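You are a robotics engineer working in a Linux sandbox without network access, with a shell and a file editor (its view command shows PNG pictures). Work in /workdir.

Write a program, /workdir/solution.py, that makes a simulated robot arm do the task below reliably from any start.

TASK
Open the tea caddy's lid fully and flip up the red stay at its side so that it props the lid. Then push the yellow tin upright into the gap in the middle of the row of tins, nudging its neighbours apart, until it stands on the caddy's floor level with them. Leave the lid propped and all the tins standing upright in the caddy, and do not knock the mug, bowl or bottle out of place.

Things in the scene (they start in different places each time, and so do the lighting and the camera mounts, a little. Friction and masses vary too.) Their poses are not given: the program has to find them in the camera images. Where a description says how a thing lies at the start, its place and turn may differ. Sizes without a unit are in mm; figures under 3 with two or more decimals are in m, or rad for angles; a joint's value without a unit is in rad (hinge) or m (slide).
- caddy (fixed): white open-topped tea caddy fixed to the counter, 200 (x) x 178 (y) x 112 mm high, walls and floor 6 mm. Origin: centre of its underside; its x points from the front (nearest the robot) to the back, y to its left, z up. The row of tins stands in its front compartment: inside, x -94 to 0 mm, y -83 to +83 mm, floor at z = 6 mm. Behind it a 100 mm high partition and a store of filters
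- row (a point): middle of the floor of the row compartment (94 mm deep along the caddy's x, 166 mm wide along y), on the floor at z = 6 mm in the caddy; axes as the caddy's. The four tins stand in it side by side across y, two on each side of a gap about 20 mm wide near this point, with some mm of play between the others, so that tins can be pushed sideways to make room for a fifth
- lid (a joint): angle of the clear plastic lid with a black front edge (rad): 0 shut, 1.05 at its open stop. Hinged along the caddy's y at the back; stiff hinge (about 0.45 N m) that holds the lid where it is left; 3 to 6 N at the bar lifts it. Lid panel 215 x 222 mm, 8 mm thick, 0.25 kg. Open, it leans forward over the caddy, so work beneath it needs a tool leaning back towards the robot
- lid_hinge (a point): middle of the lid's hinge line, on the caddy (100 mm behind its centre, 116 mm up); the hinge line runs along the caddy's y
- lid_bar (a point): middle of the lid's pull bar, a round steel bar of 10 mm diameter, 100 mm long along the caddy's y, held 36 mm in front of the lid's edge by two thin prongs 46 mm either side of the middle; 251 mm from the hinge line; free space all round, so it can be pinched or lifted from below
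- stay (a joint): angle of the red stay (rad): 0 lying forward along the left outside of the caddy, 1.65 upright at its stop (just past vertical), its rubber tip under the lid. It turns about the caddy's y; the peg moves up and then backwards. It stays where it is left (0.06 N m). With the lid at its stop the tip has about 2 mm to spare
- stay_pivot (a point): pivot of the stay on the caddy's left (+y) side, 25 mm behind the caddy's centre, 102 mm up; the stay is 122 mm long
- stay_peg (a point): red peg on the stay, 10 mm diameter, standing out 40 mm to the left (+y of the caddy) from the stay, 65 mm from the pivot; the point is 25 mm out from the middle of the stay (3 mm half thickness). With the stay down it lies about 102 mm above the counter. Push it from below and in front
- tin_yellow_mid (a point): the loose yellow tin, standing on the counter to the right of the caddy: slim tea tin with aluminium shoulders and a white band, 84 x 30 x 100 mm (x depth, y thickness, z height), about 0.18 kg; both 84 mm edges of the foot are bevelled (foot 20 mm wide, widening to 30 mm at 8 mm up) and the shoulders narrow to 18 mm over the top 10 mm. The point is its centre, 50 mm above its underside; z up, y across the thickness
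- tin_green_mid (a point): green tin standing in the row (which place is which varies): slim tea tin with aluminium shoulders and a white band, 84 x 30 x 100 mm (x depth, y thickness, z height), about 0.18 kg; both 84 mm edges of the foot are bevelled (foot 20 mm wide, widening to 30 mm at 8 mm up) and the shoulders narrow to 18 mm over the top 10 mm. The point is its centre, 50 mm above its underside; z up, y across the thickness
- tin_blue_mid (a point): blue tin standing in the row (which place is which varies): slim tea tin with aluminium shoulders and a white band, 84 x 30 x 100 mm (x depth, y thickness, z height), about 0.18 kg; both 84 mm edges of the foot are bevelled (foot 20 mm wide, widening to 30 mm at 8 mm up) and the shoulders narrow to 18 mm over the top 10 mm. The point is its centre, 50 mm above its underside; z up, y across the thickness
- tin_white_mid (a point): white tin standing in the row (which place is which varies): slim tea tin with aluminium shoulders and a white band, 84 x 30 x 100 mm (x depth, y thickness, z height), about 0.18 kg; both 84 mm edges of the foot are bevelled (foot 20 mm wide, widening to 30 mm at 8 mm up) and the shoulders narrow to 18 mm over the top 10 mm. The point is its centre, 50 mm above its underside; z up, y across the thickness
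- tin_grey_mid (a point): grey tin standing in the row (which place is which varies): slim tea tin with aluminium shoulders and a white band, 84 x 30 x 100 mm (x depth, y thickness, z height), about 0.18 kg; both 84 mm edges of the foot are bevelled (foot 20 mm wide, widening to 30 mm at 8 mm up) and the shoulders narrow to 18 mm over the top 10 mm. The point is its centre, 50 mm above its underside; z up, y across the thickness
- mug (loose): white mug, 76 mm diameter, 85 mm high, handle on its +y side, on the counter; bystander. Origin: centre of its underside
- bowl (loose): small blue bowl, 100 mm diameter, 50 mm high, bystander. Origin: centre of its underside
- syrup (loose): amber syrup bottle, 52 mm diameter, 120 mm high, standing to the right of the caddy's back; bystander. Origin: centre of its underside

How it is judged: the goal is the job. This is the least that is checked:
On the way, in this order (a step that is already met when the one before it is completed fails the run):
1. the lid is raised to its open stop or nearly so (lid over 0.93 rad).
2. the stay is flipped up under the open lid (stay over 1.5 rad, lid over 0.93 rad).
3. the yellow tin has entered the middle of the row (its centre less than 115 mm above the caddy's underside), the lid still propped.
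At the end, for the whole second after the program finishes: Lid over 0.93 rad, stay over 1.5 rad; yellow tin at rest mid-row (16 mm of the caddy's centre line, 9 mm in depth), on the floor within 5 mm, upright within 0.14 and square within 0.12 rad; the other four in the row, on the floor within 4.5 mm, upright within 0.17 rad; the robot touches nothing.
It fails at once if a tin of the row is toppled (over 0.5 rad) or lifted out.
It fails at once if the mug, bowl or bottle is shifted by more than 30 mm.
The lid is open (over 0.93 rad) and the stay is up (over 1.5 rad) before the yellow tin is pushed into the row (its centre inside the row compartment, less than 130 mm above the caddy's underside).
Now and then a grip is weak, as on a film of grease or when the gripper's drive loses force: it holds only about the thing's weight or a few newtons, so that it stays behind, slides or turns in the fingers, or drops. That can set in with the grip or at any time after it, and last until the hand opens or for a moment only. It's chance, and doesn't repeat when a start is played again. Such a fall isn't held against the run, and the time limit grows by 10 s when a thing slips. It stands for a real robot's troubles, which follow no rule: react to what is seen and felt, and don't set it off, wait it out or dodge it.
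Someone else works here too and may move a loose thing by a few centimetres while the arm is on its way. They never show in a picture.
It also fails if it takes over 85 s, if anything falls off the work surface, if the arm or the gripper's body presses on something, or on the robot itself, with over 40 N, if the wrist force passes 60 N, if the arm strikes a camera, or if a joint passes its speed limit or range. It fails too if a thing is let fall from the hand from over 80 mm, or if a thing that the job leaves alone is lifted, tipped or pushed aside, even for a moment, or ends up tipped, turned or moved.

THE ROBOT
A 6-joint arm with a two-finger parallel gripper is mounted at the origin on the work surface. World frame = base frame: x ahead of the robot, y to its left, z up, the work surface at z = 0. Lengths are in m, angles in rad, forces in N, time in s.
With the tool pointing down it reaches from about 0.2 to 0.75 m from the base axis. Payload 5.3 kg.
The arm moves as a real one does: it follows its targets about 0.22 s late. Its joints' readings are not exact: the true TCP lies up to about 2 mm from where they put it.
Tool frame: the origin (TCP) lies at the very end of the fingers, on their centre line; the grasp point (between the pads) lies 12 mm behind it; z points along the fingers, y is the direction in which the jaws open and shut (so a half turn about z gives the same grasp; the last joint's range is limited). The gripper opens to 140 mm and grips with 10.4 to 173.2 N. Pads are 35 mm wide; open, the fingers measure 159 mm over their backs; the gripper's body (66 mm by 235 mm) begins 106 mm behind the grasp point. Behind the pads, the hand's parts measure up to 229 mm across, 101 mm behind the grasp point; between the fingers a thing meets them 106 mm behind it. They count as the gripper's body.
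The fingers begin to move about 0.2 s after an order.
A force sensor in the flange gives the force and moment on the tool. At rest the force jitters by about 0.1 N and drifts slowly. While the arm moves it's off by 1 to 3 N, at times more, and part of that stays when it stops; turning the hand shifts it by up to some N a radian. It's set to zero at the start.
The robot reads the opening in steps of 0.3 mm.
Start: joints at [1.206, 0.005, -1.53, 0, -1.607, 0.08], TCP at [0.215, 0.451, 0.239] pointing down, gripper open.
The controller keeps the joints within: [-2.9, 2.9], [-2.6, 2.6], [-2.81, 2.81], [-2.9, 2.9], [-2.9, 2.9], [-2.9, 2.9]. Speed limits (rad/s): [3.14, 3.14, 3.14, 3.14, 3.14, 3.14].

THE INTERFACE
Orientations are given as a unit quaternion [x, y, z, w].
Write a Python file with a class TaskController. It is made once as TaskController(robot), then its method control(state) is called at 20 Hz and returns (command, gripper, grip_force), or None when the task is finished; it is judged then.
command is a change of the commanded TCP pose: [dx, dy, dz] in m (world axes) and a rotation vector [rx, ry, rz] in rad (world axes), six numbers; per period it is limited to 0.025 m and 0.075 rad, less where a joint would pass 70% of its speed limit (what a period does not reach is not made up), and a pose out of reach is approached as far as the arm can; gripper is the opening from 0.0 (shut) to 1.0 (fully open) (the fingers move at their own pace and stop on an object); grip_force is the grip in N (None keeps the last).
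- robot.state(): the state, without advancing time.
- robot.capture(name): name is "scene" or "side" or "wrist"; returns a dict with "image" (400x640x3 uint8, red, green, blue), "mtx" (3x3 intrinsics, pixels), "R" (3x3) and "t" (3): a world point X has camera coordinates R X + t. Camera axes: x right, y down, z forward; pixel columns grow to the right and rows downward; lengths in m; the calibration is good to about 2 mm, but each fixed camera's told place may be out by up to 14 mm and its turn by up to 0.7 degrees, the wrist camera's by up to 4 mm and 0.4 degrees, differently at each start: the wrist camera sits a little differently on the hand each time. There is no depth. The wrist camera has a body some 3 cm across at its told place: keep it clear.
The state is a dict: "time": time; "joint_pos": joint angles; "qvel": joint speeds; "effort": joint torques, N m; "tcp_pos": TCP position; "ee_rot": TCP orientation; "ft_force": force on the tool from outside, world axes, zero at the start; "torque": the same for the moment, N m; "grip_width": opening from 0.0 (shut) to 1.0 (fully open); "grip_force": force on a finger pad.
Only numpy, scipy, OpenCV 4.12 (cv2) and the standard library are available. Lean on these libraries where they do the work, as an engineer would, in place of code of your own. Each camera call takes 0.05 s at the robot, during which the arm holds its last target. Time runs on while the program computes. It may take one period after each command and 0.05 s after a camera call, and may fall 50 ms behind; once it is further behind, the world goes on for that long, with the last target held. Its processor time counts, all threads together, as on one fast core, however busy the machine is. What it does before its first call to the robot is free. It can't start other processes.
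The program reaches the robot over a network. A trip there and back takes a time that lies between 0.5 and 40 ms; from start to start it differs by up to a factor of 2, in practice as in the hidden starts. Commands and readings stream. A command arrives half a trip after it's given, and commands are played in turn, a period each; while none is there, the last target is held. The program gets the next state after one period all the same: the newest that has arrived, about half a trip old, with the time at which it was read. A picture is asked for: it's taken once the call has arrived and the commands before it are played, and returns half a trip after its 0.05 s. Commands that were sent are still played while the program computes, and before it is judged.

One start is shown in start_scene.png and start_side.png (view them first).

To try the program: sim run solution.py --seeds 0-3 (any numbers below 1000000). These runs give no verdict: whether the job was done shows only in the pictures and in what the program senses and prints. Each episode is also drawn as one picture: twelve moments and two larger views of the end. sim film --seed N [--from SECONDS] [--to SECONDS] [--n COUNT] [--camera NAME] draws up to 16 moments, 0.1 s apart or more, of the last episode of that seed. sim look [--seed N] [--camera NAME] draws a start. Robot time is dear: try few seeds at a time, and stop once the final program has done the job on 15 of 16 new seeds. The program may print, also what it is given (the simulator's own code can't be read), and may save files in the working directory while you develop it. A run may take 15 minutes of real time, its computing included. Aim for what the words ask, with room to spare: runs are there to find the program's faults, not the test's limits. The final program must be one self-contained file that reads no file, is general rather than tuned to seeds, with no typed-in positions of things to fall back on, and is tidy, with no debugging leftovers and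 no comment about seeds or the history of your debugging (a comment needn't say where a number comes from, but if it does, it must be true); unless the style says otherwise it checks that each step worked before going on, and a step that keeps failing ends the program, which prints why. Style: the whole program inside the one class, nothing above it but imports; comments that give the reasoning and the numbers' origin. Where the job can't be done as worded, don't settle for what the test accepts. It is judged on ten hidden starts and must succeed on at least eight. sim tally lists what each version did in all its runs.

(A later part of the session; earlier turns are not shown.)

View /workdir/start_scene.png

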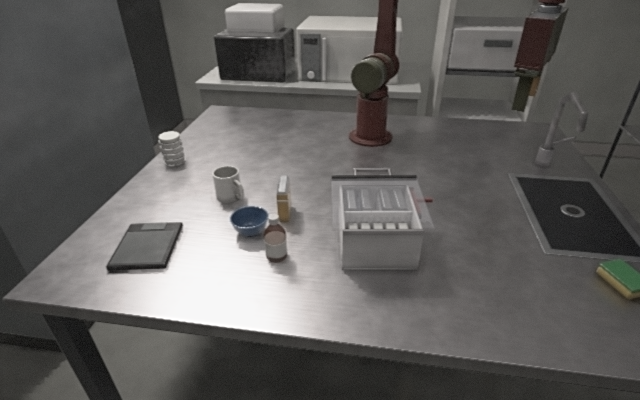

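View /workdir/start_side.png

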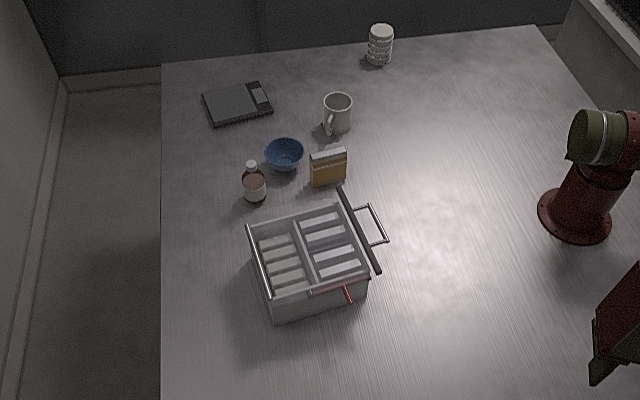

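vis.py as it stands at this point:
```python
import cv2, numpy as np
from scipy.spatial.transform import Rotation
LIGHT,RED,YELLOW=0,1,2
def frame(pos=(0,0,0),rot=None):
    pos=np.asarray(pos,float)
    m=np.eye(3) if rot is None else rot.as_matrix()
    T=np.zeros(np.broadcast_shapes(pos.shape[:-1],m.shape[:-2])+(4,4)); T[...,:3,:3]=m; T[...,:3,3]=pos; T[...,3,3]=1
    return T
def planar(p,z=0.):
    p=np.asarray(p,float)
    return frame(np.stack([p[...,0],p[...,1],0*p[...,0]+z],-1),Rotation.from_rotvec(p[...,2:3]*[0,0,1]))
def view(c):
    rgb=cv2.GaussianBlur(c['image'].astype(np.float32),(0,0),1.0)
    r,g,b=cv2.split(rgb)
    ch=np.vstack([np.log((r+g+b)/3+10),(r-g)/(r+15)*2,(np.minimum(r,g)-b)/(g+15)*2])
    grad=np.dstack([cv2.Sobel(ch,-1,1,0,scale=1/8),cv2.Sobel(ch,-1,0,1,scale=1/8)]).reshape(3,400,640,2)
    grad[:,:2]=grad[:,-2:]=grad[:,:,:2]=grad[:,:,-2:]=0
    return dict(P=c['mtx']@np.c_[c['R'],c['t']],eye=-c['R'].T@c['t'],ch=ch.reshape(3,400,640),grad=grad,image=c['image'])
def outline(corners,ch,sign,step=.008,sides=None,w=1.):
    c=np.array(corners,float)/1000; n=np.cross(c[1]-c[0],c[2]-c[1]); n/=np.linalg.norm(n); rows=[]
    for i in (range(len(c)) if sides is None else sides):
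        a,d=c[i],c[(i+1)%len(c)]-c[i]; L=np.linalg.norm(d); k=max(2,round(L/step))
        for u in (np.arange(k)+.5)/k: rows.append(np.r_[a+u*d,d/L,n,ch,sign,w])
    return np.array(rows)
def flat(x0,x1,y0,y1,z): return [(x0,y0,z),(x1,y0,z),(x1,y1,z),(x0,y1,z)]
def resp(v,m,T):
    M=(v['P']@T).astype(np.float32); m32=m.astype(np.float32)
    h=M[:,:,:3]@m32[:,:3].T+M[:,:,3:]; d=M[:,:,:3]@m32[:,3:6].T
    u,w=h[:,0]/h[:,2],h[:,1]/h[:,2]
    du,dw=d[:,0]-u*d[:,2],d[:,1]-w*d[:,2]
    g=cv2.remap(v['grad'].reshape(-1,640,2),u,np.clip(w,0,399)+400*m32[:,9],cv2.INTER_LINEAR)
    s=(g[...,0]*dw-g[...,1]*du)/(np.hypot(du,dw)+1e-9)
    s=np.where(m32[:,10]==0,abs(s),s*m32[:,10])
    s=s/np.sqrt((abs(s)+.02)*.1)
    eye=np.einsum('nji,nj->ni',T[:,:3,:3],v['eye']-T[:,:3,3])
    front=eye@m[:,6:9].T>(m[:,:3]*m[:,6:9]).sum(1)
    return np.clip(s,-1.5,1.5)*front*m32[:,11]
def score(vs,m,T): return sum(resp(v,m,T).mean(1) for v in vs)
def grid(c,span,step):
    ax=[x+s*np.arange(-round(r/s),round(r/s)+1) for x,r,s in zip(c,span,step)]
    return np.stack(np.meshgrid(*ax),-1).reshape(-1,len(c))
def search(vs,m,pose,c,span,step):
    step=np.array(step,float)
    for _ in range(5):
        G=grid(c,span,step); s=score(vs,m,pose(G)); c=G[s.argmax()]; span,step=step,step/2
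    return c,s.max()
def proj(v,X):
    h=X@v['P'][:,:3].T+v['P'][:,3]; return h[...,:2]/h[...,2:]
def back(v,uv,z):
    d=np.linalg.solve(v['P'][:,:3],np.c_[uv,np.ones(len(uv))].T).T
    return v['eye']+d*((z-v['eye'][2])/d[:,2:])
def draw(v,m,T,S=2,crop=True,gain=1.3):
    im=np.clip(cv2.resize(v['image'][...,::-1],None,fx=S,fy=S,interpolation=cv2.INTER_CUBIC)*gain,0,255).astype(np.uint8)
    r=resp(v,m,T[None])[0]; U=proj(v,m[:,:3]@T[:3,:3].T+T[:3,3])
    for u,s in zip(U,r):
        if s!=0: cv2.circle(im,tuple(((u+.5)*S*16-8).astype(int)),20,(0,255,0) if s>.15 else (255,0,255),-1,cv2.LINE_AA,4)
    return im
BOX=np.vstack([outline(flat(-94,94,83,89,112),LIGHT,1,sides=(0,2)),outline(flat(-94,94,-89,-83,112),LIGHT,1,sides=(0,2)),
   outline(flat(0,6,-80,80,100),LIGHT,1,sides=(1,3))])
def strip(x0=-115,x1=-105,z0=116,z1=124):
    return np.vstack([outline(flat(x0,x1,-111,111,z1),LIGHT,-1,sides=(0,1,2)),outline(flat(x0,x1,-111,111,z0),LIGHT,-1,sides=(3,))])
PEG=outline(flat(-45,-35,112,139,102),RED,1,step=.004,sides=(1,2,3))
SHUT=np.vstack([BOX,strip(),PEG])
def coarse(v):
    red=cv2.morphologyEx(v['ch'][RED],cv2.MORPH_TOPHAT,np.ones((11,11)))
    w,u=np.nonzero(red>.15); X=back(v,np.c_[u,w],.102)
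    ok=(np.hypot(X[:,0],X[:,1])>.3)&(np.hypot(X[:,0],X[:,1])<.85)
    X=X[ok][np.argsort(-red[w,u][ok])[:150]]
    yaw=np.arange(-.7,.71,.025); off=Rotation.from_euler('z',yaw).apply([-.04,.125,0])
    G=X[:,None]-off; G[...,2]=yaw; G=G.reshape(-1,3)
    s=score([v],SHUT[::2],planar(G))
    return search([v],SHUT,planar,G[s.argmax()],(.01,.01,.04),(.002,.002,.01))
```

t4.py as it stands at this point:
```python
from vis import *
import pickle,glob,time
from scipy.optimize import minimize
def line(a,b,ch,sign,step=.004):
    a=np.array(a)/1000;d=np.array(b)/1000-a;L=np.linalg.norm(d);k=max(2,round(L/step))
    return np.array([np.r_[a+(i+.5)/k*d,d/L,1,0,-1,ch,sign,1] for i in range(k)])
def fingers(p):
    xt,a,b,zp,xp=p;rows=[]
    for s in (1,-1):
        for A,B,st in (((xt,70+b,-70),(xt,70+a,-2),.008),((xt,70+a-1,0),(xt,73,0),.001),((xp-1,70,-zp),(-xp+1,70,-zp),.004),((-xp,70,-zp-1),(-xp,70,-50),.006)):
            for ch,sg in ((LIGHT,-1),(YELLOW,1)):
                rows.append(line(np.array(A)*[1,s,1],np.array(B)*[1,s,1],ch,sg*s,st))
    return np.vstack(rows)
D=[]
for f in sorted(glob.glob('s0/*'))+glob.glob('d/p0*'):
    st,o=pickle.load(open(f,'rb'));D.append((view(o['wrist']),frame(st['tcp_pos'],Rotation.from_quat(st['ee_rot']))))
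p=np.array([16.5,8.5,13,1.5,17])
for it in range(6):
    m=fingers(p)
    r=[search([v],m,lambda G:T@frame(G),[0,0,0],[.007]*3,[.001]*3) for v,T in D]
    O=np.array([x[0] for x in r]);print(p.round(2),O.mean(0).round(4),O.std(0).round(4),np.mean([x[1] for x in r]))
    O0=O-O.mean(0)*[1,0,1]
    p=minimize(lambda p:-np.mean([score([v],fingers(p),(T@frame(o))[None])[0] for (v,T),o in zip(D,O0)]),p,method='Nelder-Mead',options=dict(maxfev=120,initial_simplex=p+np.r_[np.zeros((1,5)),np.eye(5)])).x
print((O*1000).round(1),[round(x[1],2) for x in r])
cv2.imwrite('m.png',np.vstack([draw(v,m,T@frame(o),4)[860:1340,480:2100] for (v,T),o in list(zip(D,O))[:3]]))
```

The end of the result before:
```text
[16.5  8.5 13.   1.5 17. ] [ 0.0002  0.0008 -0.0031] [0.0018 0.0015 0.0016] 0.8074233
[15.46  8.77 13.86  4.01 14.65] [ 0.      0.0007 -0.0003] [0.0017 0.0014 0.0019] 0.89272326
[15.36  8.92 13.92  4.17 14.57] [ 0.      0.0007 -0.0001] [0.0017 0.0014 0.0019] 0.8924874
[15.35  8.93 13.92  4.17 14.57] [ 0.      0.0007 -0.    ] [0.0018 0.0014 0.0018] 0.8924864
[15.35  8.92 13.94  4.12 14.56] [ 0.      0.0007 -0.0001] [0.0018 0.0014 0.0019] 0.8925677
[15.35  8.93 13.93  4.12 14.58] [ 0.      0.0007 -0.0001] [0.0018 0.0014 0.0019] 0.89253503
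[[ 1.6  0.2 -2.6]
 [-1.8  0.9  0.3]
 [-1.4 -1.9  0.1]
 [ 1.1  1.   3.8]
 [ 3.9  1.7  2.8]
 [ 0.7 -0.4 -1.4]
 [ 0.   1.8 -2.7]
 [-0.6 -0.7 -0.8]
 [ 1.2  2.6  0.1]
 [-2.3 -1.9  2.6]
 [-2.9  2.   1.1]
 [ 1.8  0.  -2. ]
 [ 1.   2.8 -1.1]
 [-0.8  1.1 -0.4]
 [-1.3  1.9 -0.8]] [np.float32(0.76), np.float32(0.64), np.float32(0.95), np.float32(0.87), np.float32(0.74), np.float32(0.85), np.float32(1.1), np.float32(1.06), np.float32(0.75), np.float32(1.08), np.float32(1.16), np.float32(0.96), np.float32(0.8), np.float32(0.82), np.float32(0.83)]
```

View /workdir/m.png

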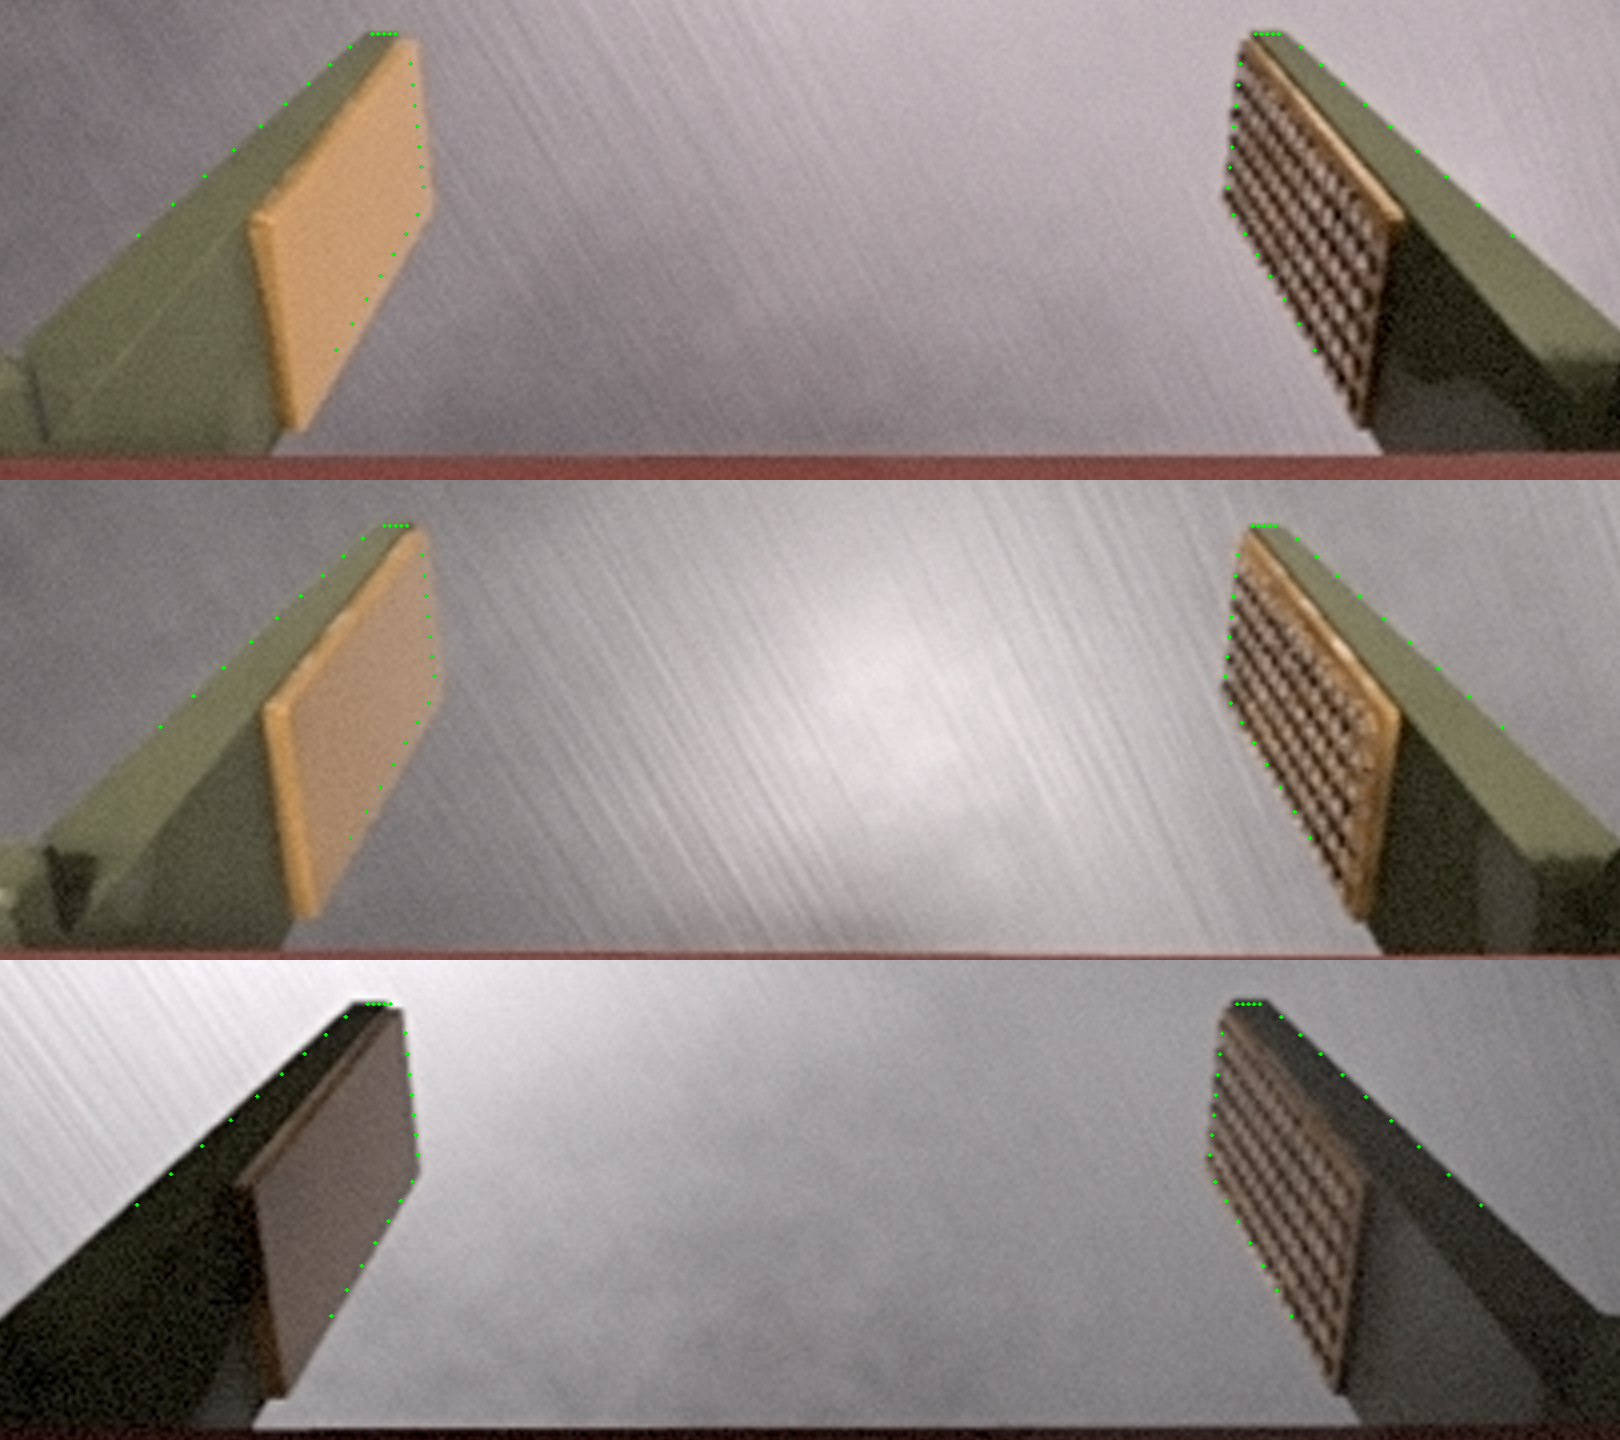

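```bash
cd /workdir; sed -i 's#np.log((r+g+b)/3+10)#np.log(b+15)#' vis.py; sed -i 's#for ch,sg in ((LIGHT,-1),(YELLOW,1)):#for ch,sg in ((LIGHT,-1),):#' t4.py; python3 t4.py
```

View /workdir/m.png

```text
[16.5  8.5 13.   1.5 17. ] [ 0.0005  0.0008 -0.0029] [0.0016 0.0015 0.0016] 1.1164742
[15.74  9.06 13.82  4.03 14.86] [-0.0001  0.0008 -0.    ] [0.0018 0.0014 0.0017] 1.1972288
[15.61  9.5  13.68  4.05 14.8 ] [-0.      0.0008  0.    ] [0.0017 0.0014 0.0017] 1.2015575
[15.61  9.51 13.68  4.01 14.75] [-0.      0.0008  0.    ] [0.0018 0.0014 0.0017] 1.2018236
[15.58  9.54 13.74  4.03 14.76] [-0.      0.0008  0.0001] [0.0018 0.0014 0.0017] 1.2016324
[15.58  9.52 13.75  4.01 14.77] [-0.      0.0008  0.    ] [0.0018 0.0014 0.0017] 1.2017398
[[ 1.3  0.2 -2.4]
 [-1.9  0.9  0.2]
 [-1.4 -1.8  0.2]
 [ 1.3  1.   3.3]
 [ 3.6  1.7  2.8]
 [ 0.5 -0.4 -0.9]
 [ 0.8  1.9 -2.2]
 [-0.4 -0.2  0. ]
 [ 1.1  2.6  0. ]
 [-2.4 -1.9  2.8]
 [-2.9  2.   1.1]
 [ 2.1  0.3 -2.3]
 [ 0.8  2.8 -1. ]
 [-1.   1.1 -0.4]
 [-1.4  1.9 -0.7]] [np.float32(0.98), np.float32(0.8), np.float32(1.36), np.float32(1.37), np.float32(0.95), np.float32(1.16), np.float32(1.44), np.float32(1.39), np.float32(1.02), np.float32(1.38), np.float32(1.5), np.float32(1.29), np.float32(1.08), np.float32(1.21), np.float32(1.09)]
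```

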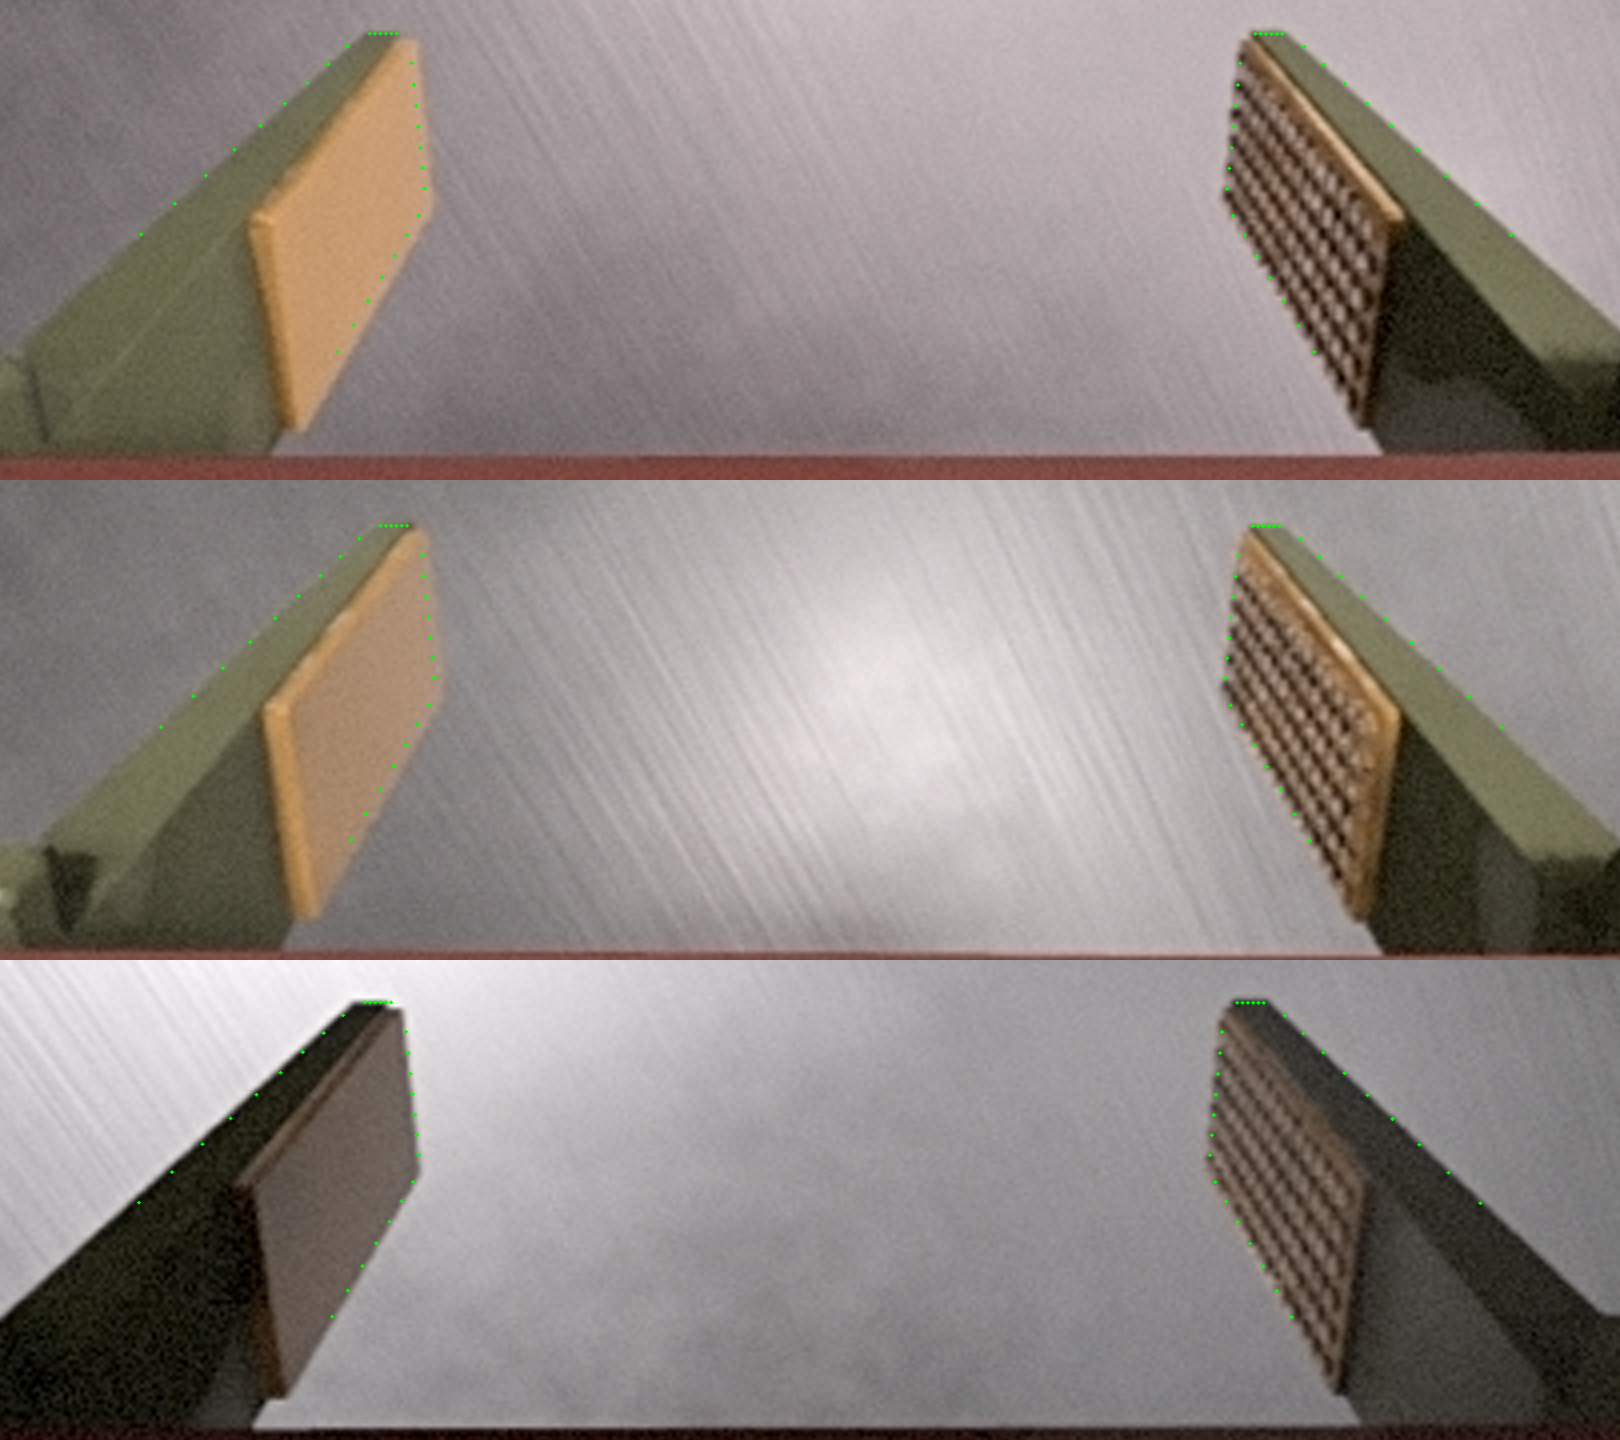

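```bash
cd /workdir; cat > solution.py <<'E'
import cv2
import numpy as np
from scipy.spatial.transform import Rotation


class TaskController:
    DT = 0.05
    LIGHT, BLUE, RED, YELLOW = range(4)
    LID_STOP, STAY_STOP = 1.05, 1.65
    HINGE = np.array([0.100, 0.0, 0.116])
    PIVOT = np.array([0.025, 0.096, 0.102])
    ROW_X = -0.047
    FINGER = 0.0175
    LEAN = 0.70

    def __init__(self, robot):
        self.robot = robot
        self.state = None
        self.target = None
        self.opening, self.grip_force = 1.0, 30.0
        self.wrist_shift = np.zeros(3)
        self.wrist_mount = None
        self._build_models()
        self.steps = self._job()

    def control(self, state):
        self.state = state
        if self.target is None:
            self.target = self._tcp()
        try:
            pose = next(self.steps)
        except StopIteration:
            return None
        except RuntimeError as error:
            print(f"Stopped at {state['time']:.1f} s: {error}")
            return None
        turn = Rotation.from_matrix(pose[:3, :3] @ self.target[:3, :3].T).as_rotvec()
        command = np.r_[pose[:3, 3] - self.target[:3, 3], turn]
        self.target = pose
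        return command, self.opening, self.grip_force

    def _say(self, *a):
        print(f"{self.state['time']:.1f}", *[np.round(x, 4) if isinstance(x, (np.ndarray, float, np.floating)) else x for x in a])

    def _job(self):
        self._calibrate_wrist()
        yield from self._find_caddy()
        yield from self._open_lid()
        yield from self._raise_stay()
        yield from self._find_gap()
        yield from self._pick_tin()
        yield from self._insert_tin()
        yield from self._press_home()

    def _find_caddy(self):
        side = self._look("side")
        red = cv2.morphologyEx(side["maps"][self.RED], cv2.MORPH_TOPHAT, np.ones((11, 11)))
        v, u = np.nonzero(red > 0.15)
        spots = self._on_plane(side, np.c_[u, v], self.PIVOT[2])
        reach = np.hypot(spots[:, 0], spots[:, 1])
        spots = spots[np.argsort(-red[v, u] * ((reach > 0.3) & (reach < 0.85)))[:150]]
        yaws = np.arange(-0.7, 0.71, 0.025)
        guesses = spots[:, None] - Rotation.from_euler("z", yaws).apply([-0.040, 0.125, 0])
        guesses[..., 2] = yaws
        guesses = guesses.reshape(-1, 3)
        best = guesses[self._score(side, self.shut_model[::2], self._planar(guesses)).argmax()]
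        rough, q = self._fit(side, self.shut_model, self._planar, best, (.01, .01, .04), (.002, .002, .01))
        self._say("rough", rough, q)
        self.caddy_in_side = self._planar(rough)
        yield from self._go(self._hand(self.caddy_in_side, (-0.18, 0, 0.21), 0.6), 0.35)
        yield from self._settle()
        fine, q = self._fit(self._look("wrist"), self.shut_model, self._planar, rough, (.03, .03, .04), (.0025, .0025, .02))
        self._say("fine", fine, q)
        self.caddy = self._planar(fine)

    def _under(self, centre, lean, overhang, gap=0.0):
        """Hand pose whose shut fingers touch a 10 mm rod with their upper edge."""
        return self._hand(self.caddy, centre, lean) @ self._frame((-self.FINGER - 0.005 - gap, 0, overhang))

    def _lid_frame(self, angle):
        return self._frame(self.HINGE, np.multiply.outer(angle, (0, 1, 0)))

    def _stay_frame(self, angle):
        return self._frame(self.PIVOT, np.multiply.outer(angle, (0, 1, 0)))

    def _open_lid(self):
        def at(angle, overhang=0.018, gap=0.0):
            return self._under((self._lid_frame(angle) @ (-0.251, 0, 0.004, 1))[:3], 0.6, overhang, gap)
        self.opening = 0.0
        yield from self._go(at(0, -0.03, 0.012))
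        yield from self._go(at(0, gap=0.008), 0.1)
        yield from self._settle()
        yield from self._follow(lambda s: at(s * 0.99, gap=0.008 * max(0, 1 - 15 * s)), 2.8)
        yield from self._settle()
        yield from self._creep(lambda s: at(0.99 + 0.11 * s), 2.2, 10.0)
        self._say("lid", (np.linalg.inv(at(1.05)) @ self._tcp())[:3, 3])
        yield from self._go(at(1.05, gap=0.05))
        self._look("side"); self._look("wrist")

    def _raise_stay(self):
        def at(angle, overhang=0.016, gap=0.0):
            lean = 0.6 + 0.25 * angle / self.STAY_STOP
            return self._under((self._stay_frame(angle) @ (-0.065, 0.026, 0, 1))[:3], lean, overhang, gap)
        yield from self._go(self._hand(self.caddy, (-0.12, 0.122, 0.19), 0.6))
        yield from self._go(at(0, -0.03, 0.010))
        yield from self._go(at(0, gap=0.008), 0.1)
        yield from self._settle()
        yield from self._follow(lambda s: at(s * 1.45, gap=0.008 * max(0, 1 - 8 * s)), 1.8)
        yield from self._settle()
        yield from self._creep(lambda s: at(1.45 + 0.4 * s), 2.0, 7.0)
        self._say("stay", (np.linalg.inv(at(1.65)) @ self._tcp())[:3, 3])
        yield from self._go(at(1.65, -0.01, 0.02), 0.1)
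        yield from self._go(self._hand(self.caddy, (-0.11, 0.122, 0.19), self.LEAN))

    def _find_gap(self):
        self.opening = 1.0
        yield from self._go(self._hand(self.caddy, (-0.10, 0, 0.16), self.LEAN))
        yield from self._settle()
        view = self._look("wrist")
        self._look("side")
        shift, q = self._fit(view, self.box_model, lambda p: self.caddy @ self._planar(p), (0, 0, 0), (.004, .004, .02), (.001, .001, .01))
        self.caddy = self.caddy @ self._planar(shift)
        ys = np.arange(-0.070, 0.0701, 0.0005)
        fit = self._score(view, self.top_model, self.caddy @ self._frame(np.c_[ys * 0 + self.ROW_X, ys, ys * 0 + 0.056]))
        total, chains = fit, np.arange(len(ys))[:, None]
        for _ in range(3):
            options = np.where(ys[:, None] - ys > 0.029, total, -np.inf)
            total, chains = fit + options.max(1), np.c_[chains[options.argmax(1)], np.arange(len(ys))]
        row = ys[chains[total.argmax()]]
        self._say("row", shift, q, row, fit[chains[total.argmax()]])
        self.gap = row[1:3].mean()

    def _pick_tin(self):
        views = [self._look("side"), self._look("scene")]
        spots = self._grid((0.5, -0.1, 0.045), (0.3, 0.5, 0), (0.005, 0.005, 1))
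        votes = 0
        for view in views:
            mask = ((view["maps"][self.YELLOW] > 0.3) & (view["maps"][self.RED] < 0.7)).astype(np.float32)
            votes = votes + cv2.remap(cv2.GaussianBlur(mask, (0, 0), 5), self._project(view, spots).astype(np.float32)[None], None, cv2.INTER_LINEAR)[0]
        spot = spots[votes.argmax()]
        self._say("spot", spot, votes.max())
        self.opening = 0.6
        yield from self._go(self._hand(self.caddy, (-0.12, -0.03, 0.19), self.LEAN))
        yield from self._go(self._hand(self._planar(np.r_[spot[:2], 0]), (-0.07, 0, 0.18), self.LEAN))
        yield from self._settle()
        stand = lambda p: self._planar(p, 0.05)
        p, q = self._fit(self._look("wrist"), self.tin_model, stand, np.r_[spot[:2], 0], (.03, .03, .6), (.003, .003, .06))
        self._say("tin", p, q)
        yield from self._go(self._hand(stand(p), (-0.03, 0, 0.08), self.LEAN))
        yield from self._settle()
        p, q = self._fit(self._look("wrist"), self.tin_model, stand, p, (.012, .012, .12), (.002, .002, .04))
        self._say("tin", p, q)
        self.hold = self._hand(np.eye(4), (0.008, 0, 0.022), self.LEAN)
        self.opening = 0.45
        yield from self._go(stand(p) @ self.hold, 0.12)
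        yield from self._settle()
        p2, q = self._fit(self._look("wrist"), self.tin_model, stand, p, (.012, .012, .12), (.002, .002, .04))
        self._say("tin", p2, q)
        self.opening, self.grip_force = 0.0, 60.0
        yield from self._wait(0.8)
        self._say("grip", self.state["grip_width"] * 140, self.state["grip_force"])
        self._look("wrist")
        yield from self._go(self._frame((0, 0, 0.13)) @ self.target)
        self._look("wrist")

    def _insert_tin(self):
        def at(z):
            return self.caddy @ self._frame((self.ROW_X, self.gap, z + 0.05)) @ self.hold
        yield from self._go(at(0.128))
        yield from self._settle()
        self._look("wrist"); self._look("side")
        yield from self._creep(lambda s: at(0.128 - 0.078 * s), 4.0, 25.0)
        yield from self._settle()
        self._look("wrist"); self._look("side")
        self.opening = 0.3
        yield from self._wait(0.7)
        self._look("wrist"); self._look("side")

    def _press_home(self):
        def at(z):
            return self._hand(self.caddy, (self.ROW_X, self.gap, z), self.LEAN) @ self._frame((self.FINGER, 0, 0))
        yield from self._go(at(0.16), 0.1)
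        self.opening = 0.0
        yield from self._wait(0.6)
        self._look("wrist")
        yield from self._creep(lambda s: at(0.16 - 0.06 * s), 4.0, 20.0)
        self._say("press", (np.linalg.inv(at(0.106)) @ self._tcp())[:3, 3])
        yield from self._go(self._hand(self.caddy, (-0.10, 0, 0.16), self.LEAN))
        self.opening = 1.0
        yield from self._wait(1.0)
        self._look("wrist"); self._look("side")

    # ---- motion

    def _tcp(self):
        return self._frame(self.state["tcp_pos"], Rotation.from_quat(self.state["ee_rot"]).as_rotvec())

    def _wait(self, seconds):
        for _ in range(round(seconds / self.DT)):
            yield self.target

    def _settle(self):
        yield from self._wait(0.25)
        for _ in range(12):
            if np.abs(self.state["qvel"]).max() < 0.01:
                break
            yield self.target

    def _follow(self, path, seconds):
        count = max(2, round(seconds / self.DT))
        for i in range(1, count + 1):
            yield path((1 - np.cos(np.pi * i / count)) / 2)

    def _go(self, goal, speed=0.25):
        start = self.target
        shift = goal[:3, 3] - start[:3, 3]
        turn = Rotation.from_matrix(start[:3, :3].T @ goal[:3, :3]).as_rotvec()
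        distance = np.linalg.norm(shift)
        seconds = max(distance / speed, np.linalg.norm(turn) / 0.7, np.sqrt(distance / 0.25))
        yield from self._follow(lambda s: self._frame(s * shift) @ start @ self._frame(turn=s * turn), seconds)

    def _creep(self, path, seconds, limit):
        rest = self.state["ft_force"]
        count = round(seconds / self.DT)
        for i in range(1, count + 7):
            if np.linalg.norm(self.state["ft_force"] - rest) > limit:
                yield self._tcp()
                return True
            yield path(min(1, i / count))
        return False

    # ---- geometry

    @staticmethod
    def _frame(position=(0, 0, 0), turn=(0, 0, 0)):
        position, turn = np.asarray(position, float), np.asarray(turn, float)
        pose = np.zeros(np.broadcast_shapes(position.shape, turn.shape)[:-1] + (4, 4))
        pose[..., :3, :3] = Rotation.from_rotvec(turn).as_matrix()
        pose[..., :3, 3] = position
        pose[..., 3, 3] = 1
        return pose

    def _planar(self, xy_yaw, height=0.0):
        return self._frame(np.multiply(xy_yaw, (1, 1, 0)) + (0, 0, height), np.multiply(xy_yaw, (0, 0, 1)))

    def _hand(self, base, position, lean):
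        return base @ self._frame(position, (0, -lean, 0)) @ np.diag([1.0, -1, -1, 1])

    @staticmethod
    def _grid(centre, span, step):
        axes = [c + s * np.arange(-round(r / s), round(r / s) + 1) for c, r, s in zip(centre, span, step)]
        return np.stack(np.meshgrid(*axes), -1).reshape(-1, len(axes))

    # ---- vision

    @staticmethod
    def _edges(corners, channel, sign, sides=None, spacing=8.0, normal=None):
        corners = np.array(corners, float)
        if normal is None:
            normal = np.cross(corners[1] - corners[0], corners[2] - corners[1])
        rows = []
        for i in range(len(corners)) if sides is None else sides:
            along = corners[(i + 1) % len(corners)] - corners[i]
            count = max(2, round(np.linalg.norm(along) / spacing))
            rows += [np.r_[(corners[i] + along * (k + 0.5) / count) / 1000, along, normal, channel, sign]
                     for k in range(count)]
        return np.array(rows, np.float32)

    def _build_models(self):
        def flat(x0, x1, y0, y1, z):
            return [(x0, y0, z), (x1, y0, z), (x1, y1, z), (x0, y1, z)]
        edges = self._edges
        self.box_model = np.vstack([
            edges(flat(-94, 94, 83, 89, 112), self.LIGHT, 1, (0, 2)),
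            edges(flat(-94, 94, -89, -83, 112), self.LIGHT, 1, (0, 2)),
            edges(flat(0, 6, -80, 80, 100), self.LIGHT, 1, (1, 3))])
        self.shut_model = np.vstack([
            self.box_model,
            edges(flat(-113, -101, -111, 111, 125), self.LIGHT, -1, (0, 1, 2)),
            edges(flat(-113, -101, -111, 111, 116), self.LIGHT, -1, (3,)),
            edges(flat(-45, -35, 112, 139, 102), self.RED, 1, (1, 2, 3), 4)])
        self.top_model = edges(flat(-36, 36, -9, 9, 50), self.LIGHT, 1, (0, 2), 3)
        tin = [edges(flat(-42, 42, -9, 9, 50), self.LIGHT, 0, spacing=5)]
        for s in (1, -1):
            tin += [edges([(42 * s, 15 * s, -42), (-42 * s, 15 * s, -42), (-42 * s, 15 * s, 40), (42 * s, 15 * s, 40)], self.YELLOW, 1),
                    edges([(42 * s, -15 * s, -46), (42 * s, 15 * s, -46), (42 * s, 15 * s, 40), (42 * s, -15 * s, 40)], self.YELLOW, 1),
                    edges([(42 * s, 15 * s, 40), (-42 * s, 15 * s, 40), (-42 * s, 9 * s, 50), (42 * s, 9 * s, 50)], self.LIGHT, 0, (0,))]
        self.tin_model = np.vstack(tin)
        outline = np.array([(15.6, 83.7, -70), (15.6, 79.3, 0), (15.6, 73, 0), (14.8, 70, -3), (-14.8, 70, -3), (-14.8, 70, -50)])
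        self.finger_model = np.vstack([
            edges(outline * (1, s, 1), self.BLUE, -s, (side,), spacing, normal=(1, 0, -1))
            for s in (1, -1) for side, spacing in ((0, 8), (1, 1), (3, 4), (4, 6))])

    def _look(self, name):
        return self._view(self.robot.capture(name), name)

    def _view(self, shot, name):
        wrist = name == "wrist"
        r, g, b = cv2.split(cv2.GaussianBlur(shot["image"].astype(np.float32), (0, 0), 1.0))
        maps = np.array([(r + g + b) / 3, b, 2 * (r - g) / (r + 15), 2 * (np.minimum(r, g) - b) / (g + 15)])
        slopes = np.zeros(maps.shape + (2,), np.float32)
        for k, layer in enumerate(maps):
            scale = cv2.blur(layer, (9, 9)) + 15 if k in (self.LIGHT, self.BLUE) else 1
            for axis in (0, 1):
                slopes[k, 2:-2, 2:-2, axis] = (cv2.Sobel(layer, -1, 1 - axis, axis, scale=1 / 8) / scale)[2:-2, 2:-2]
        extrinsic = np.eye(4)
        extrinsic[:3] = np.c_[shot["R"], shot["t"] + self.wrist_shift * wrist]
        view = {"maps": maps, "slopes": slopes, "extrinsic": extrinsic,
                "matrix": shot["mtx"] @ extrinsic[:3], "eye": np.linalg.inv(extrinsic)[:3, 3]}
        if wrist and self.wrist_mount is not None:
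            view["hand"] = hand = np.linalg.inv(extrinsic) @ self.wrist_mount
            jaw = 0.070 * self.state["grip_width"]
            parts = [[(x, s * y, z) for x in (-0.018, 0.018) for y, z in ((jaw - 0.001, 0.001), (jaw + 0.011, 0.001), (jaw - 0.001, -0.11), (jaw + 0.018, -0.11))] for s in (1, -1)]
            parts.append([(x, y, -0.105) for x in (-0.03, 0.024) for y in (-0.12, 0.12)])
            hidden = np.zeros(r.shape, np.uint8)
            for part in parts:
                pixels = self._project(view, np.array(part) @ hand[:3, :3].T + hand[:3, 3])
                cv2.fillConvexPoly(hidden, cv2.convexHull(pixels.round().astype(np.int32)), 1)
            slopes[:, hidden > 0] = 0
            maps[:, hidden > 0] = 0
        return view

    def _calibrate_wrist(self):
        view, hand = self._look("wrist"), self._tcp()
        shift, q = self._fit(view, self.finger_model, lambda p: hand @ self._frame(p), (0, 0, 0), [0.007] * 3, [0.001] * 3)
        self._say("calib", shift, q)
        self.wrist_mount = view["extrinsic"] @ hand
        self.wrist_shift = self.wrist_mount[:3, :3] @ shift
        self.wrist_mount[:3, 3] += self.wrist_shift

    @staticmethod
    def _project(view, points):
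        pixels = points @ view["matrix"][:, :3].T + view["matrix"][:, 3]
        return pixels[..., :2] / pixels[..., 2:]

    @staticmethod
    def _on_plane(view, pixels, height):
        rays = np.linalg.solve(view["matrix"][:, :3], np.c_[pixels, np.ones(len(pixels))].T).T
        return view["eye"] + rays * (height - view["eye"][2]) / rays[:, 2:]

    @staticmethod
    def _responses(view, model, poses):
        points, tangents, normals, channel, sign = model[:, :3], model[:, 3:6], model[:, 6:9], model[:, 9], model[:, 10]
        matrix = (view["matrix"] @ poses).astype(np.float32)
        at, along = matrix[..., :3] @ points.T + matrix[..., 3:], matrix[..., :3] @ tangents.T
        u, v = at[:, 0] / at[:, 2], at[:, 1] / at[:, 2]
        du, dv = along[:, 0] - u * along[:, 2], along[:, 1] - v * along[:, 2]
        height, width = view["maps"].shape[1:]
        slope = cv2.remap(view["slopes"].reshape(-1, width, 2), u, np.clip(v, 0, height - 1) + height * channel, cv2.INTER_LINEAR)
        across = (slope[..., 0] * dv - slope[..., 1] * du) / (np.hypot(du, dv) + 1e-9)
        across = np.where(sign == 0, np.abs(across), across * sign)
        eye = np.einsum("nji,nj->ni", poses[:, :3, :3], view["eye"] - poses[:, :3, 3])
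        facing = eye @ normals.T > (points * normals).sum(1)
        return np.clip(across / np.sqrt(0.1 * (np.abs(across) + 0.02)), -1.5, 1.5) * facing

    def _score(self, view, model, poses):
        return self._responses(view, model, poses).mean(1)

    def _fit(self, view, model, pose_of, guess, span, step):
        step = np.array(step, float)
        for _ in range(5):
            options = self._grid(guess, span, step)
            scores = self._score(view, model, pose_of(options))
            guess, span, step = options[scores.argmax()], step, step / 2
        return guess, float(scores.max())
E
cat > wrap.py <<'E'

import pickle, time
_Base = TaskController
class TaskController(_Base):
    def __init__(s, robot):
        s.log=[]; s.shots=[]; s.fits=[]
        super().__init__(robot)
    def _view(s, shot, name):
        v=super()._view(shot,name); v['id']=len(s.shots)
        s.shots.append(dict(name=name,shot=shot,state=s.state,shift=s.wrist_shift.copy(),mount=None if s.wrist_mount is None else s.wrist_mount.copy(),matrix=v['matrix'],caddy=getattr(s,'caddy',None)))
        return v
    def _fit(s, view, model, pose_of, *a, **k):
        p,q=super()._fit(view,model,pose_of,*a,**k)
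        T=pose_of(p[None]); s.fits.append((view['id'],model,T[0],s._responses(view,model,T)[0],q))
        return p,q
    def control(s, st):
        try: r=super().control(st)
        except Exception:
            import traceback; print(traceback.format_exc()); r=None
        g=s.steps; names=[]
        while g is not None and getattr(g,'gi_frame',None) is not None:
            names.append(g.gi_code.co_name); g=g.gi_yieldfrom
        s.log.append((st,s.target,s.opening,'/'.join(names[1:])))
        if r is None or (st['time']>84 and not hasattr(s,'dumped')) and False:
            print('END',st['time'],'log',s.dump())
        return r
    def dump(s):
        f='/workdir/L/%d.pkl'%(time.time()%1e6)
        pickle.dump(dict(log=s.log,shots=s.shots,fits=s.fits,caddy=getattr(s,'caddy',None)),open(f,'wb')); return f
E
mkdir -p L; cat > run.sh <<'E'
cat solution.py wrap.py $2 > dev.py; sim run dev.py --seeds $1
E
cat > show.py <<'E'
import pickle,sys,glob,cv2,numpy as np,os
def load(a):
    fs=sorted(glob.glob('L/*'),key=os.path.getmtime)
    return pickle.load(open(fs[int(a)] if int(a)<0 else 'L/%s.pkl'%a,'rb'))
def tile(D,i,S=1.0,dots=True):
    s=D['shots'][i];im=cv2.resize(s['shot']['image'][...,::-1],None,fx=S,fy=S,interpolation=cv2.INTER_CUBIC)
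    im=np.clip(im*(110/im.mean()),0,255).astype(np.uint8)
    for j,m,T,r,q in D['fits']:
        if j==i and dots:
            h=(m[:,:3]@T[:3,:3].T+T[:3,3])@s['matrix'][:,:3].T+s['matrix'][:,3]
            for u,x in zip(h[:,:2]/h[:,2:],r):
                if x!=0: cv2.circle(im,tuple(((u+.5)*S*16-8).astype(int)),12,(0,255,0) if x>.15 else (255,0,255),-1,cv2.LINE_AA,4)
    return im
if __name__=='__main__':
    D=load(sys.argv[1])
    ids=[int(x) for x in sys.argv[2].split(',')] if len(sys.argv)>2 else range(len(D['shots']))
    S=float(sys.argv[3]) if len(sys.argv)>3 else .6
    T=[]
    for i in ids:
        t=tile(D,i,S)
        if S>1.2: t=np.ascontiguousarray(t[int(20*S):int(340*S),int(170*S):int(470*S)])
        cv2.putText(t,'%d %.1f'%(i,D['shots'][i]['state']['time']),(4,16),0,.55,(0,255,255),2);T.append(t)
    n=max(1,min(len(T),1950//T[0].shape[1]));T+=[0*T[0]]*(-len(T)%n)
    cv2.imwrite('m.png',np.vstack([np.hstack(T[i:i+n]) for i in range(0,len(T),n)]))
E
cat > tr.py <<'E'
from show import *
D=load(sys.argv[1]);a,b=map(float,sys.argv[2:4]);k=int(sys.argv[4]) if len(sys.argv)>4 else 1
C=np.linalg.inv(D['caddy']);np.set_printoptions(suppress=True,linewidth=200)
for st,T,o,n in [l for l in D['log'] if a<=l[0]['time']<=b][::k]:
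    print('%.2f'%st['time'],((C@np.r_[st['tcp_pos'],1])[:3]*1000).round(1),((C@T)[:3,3]*1000).round(1),'F',(C[:3,:3]@st['ft_force']).round(1),'M',(C[:3,:3]@st['torque']).round(2),'w %.1f %.0f'%(st['grip_width']*140,st['grip_force']),n)
E
bash run.sh 1 && python3 show.py -1
```

View /workdir/m.png

```text
seed 1: ran (41.85 s, 0.13 s of it while the program computed)
  peaks (forces smoothed over 0.04 s; joint_speed as a share of its limit): {'wrist_N': 59.21, 'joint_speed': 0.48}
  printed:
    0.0 calib [-0.0012 -0.0019  0.    ] 1.3316
    0.0 rough [0.5883 0.1458 0.1775] 1.0119
    2.3 fine [0.5911 0.148  0.18  ] 0.8747
    9.1 lid [ 0.0033 -0.0002  0.0003]
    15.8 stay [ 0.0009 -0.      0.0024]
    18.3 row [-0.0012 -0.0006  0.0006] 0.9272 [-0.0615 -0.027   0.0265  0.061 ] [0.9577 1.0922 0.7554 0.9875]
    18.3 spot [ 0.61  -0.28   0.045] 1.7175
    21.2 tin [ 0.5924 -0.2926  0.0338] 0.2755
    22.4 tin [ 0.5913 -0.2929  0.0588] 0.2661
    23.6 tin [ 0.5911 -0.2932  0.0538] 0.2334
    24.4 grip 29.6305 59.917
    38.8 press [ 0.0015 -0.0008  0.0025]
    END 40.3917 log /workdir/L/215022.pkl
seed 1 drawn, picture: /workdir/pics/film_17_1.png
1 run
```

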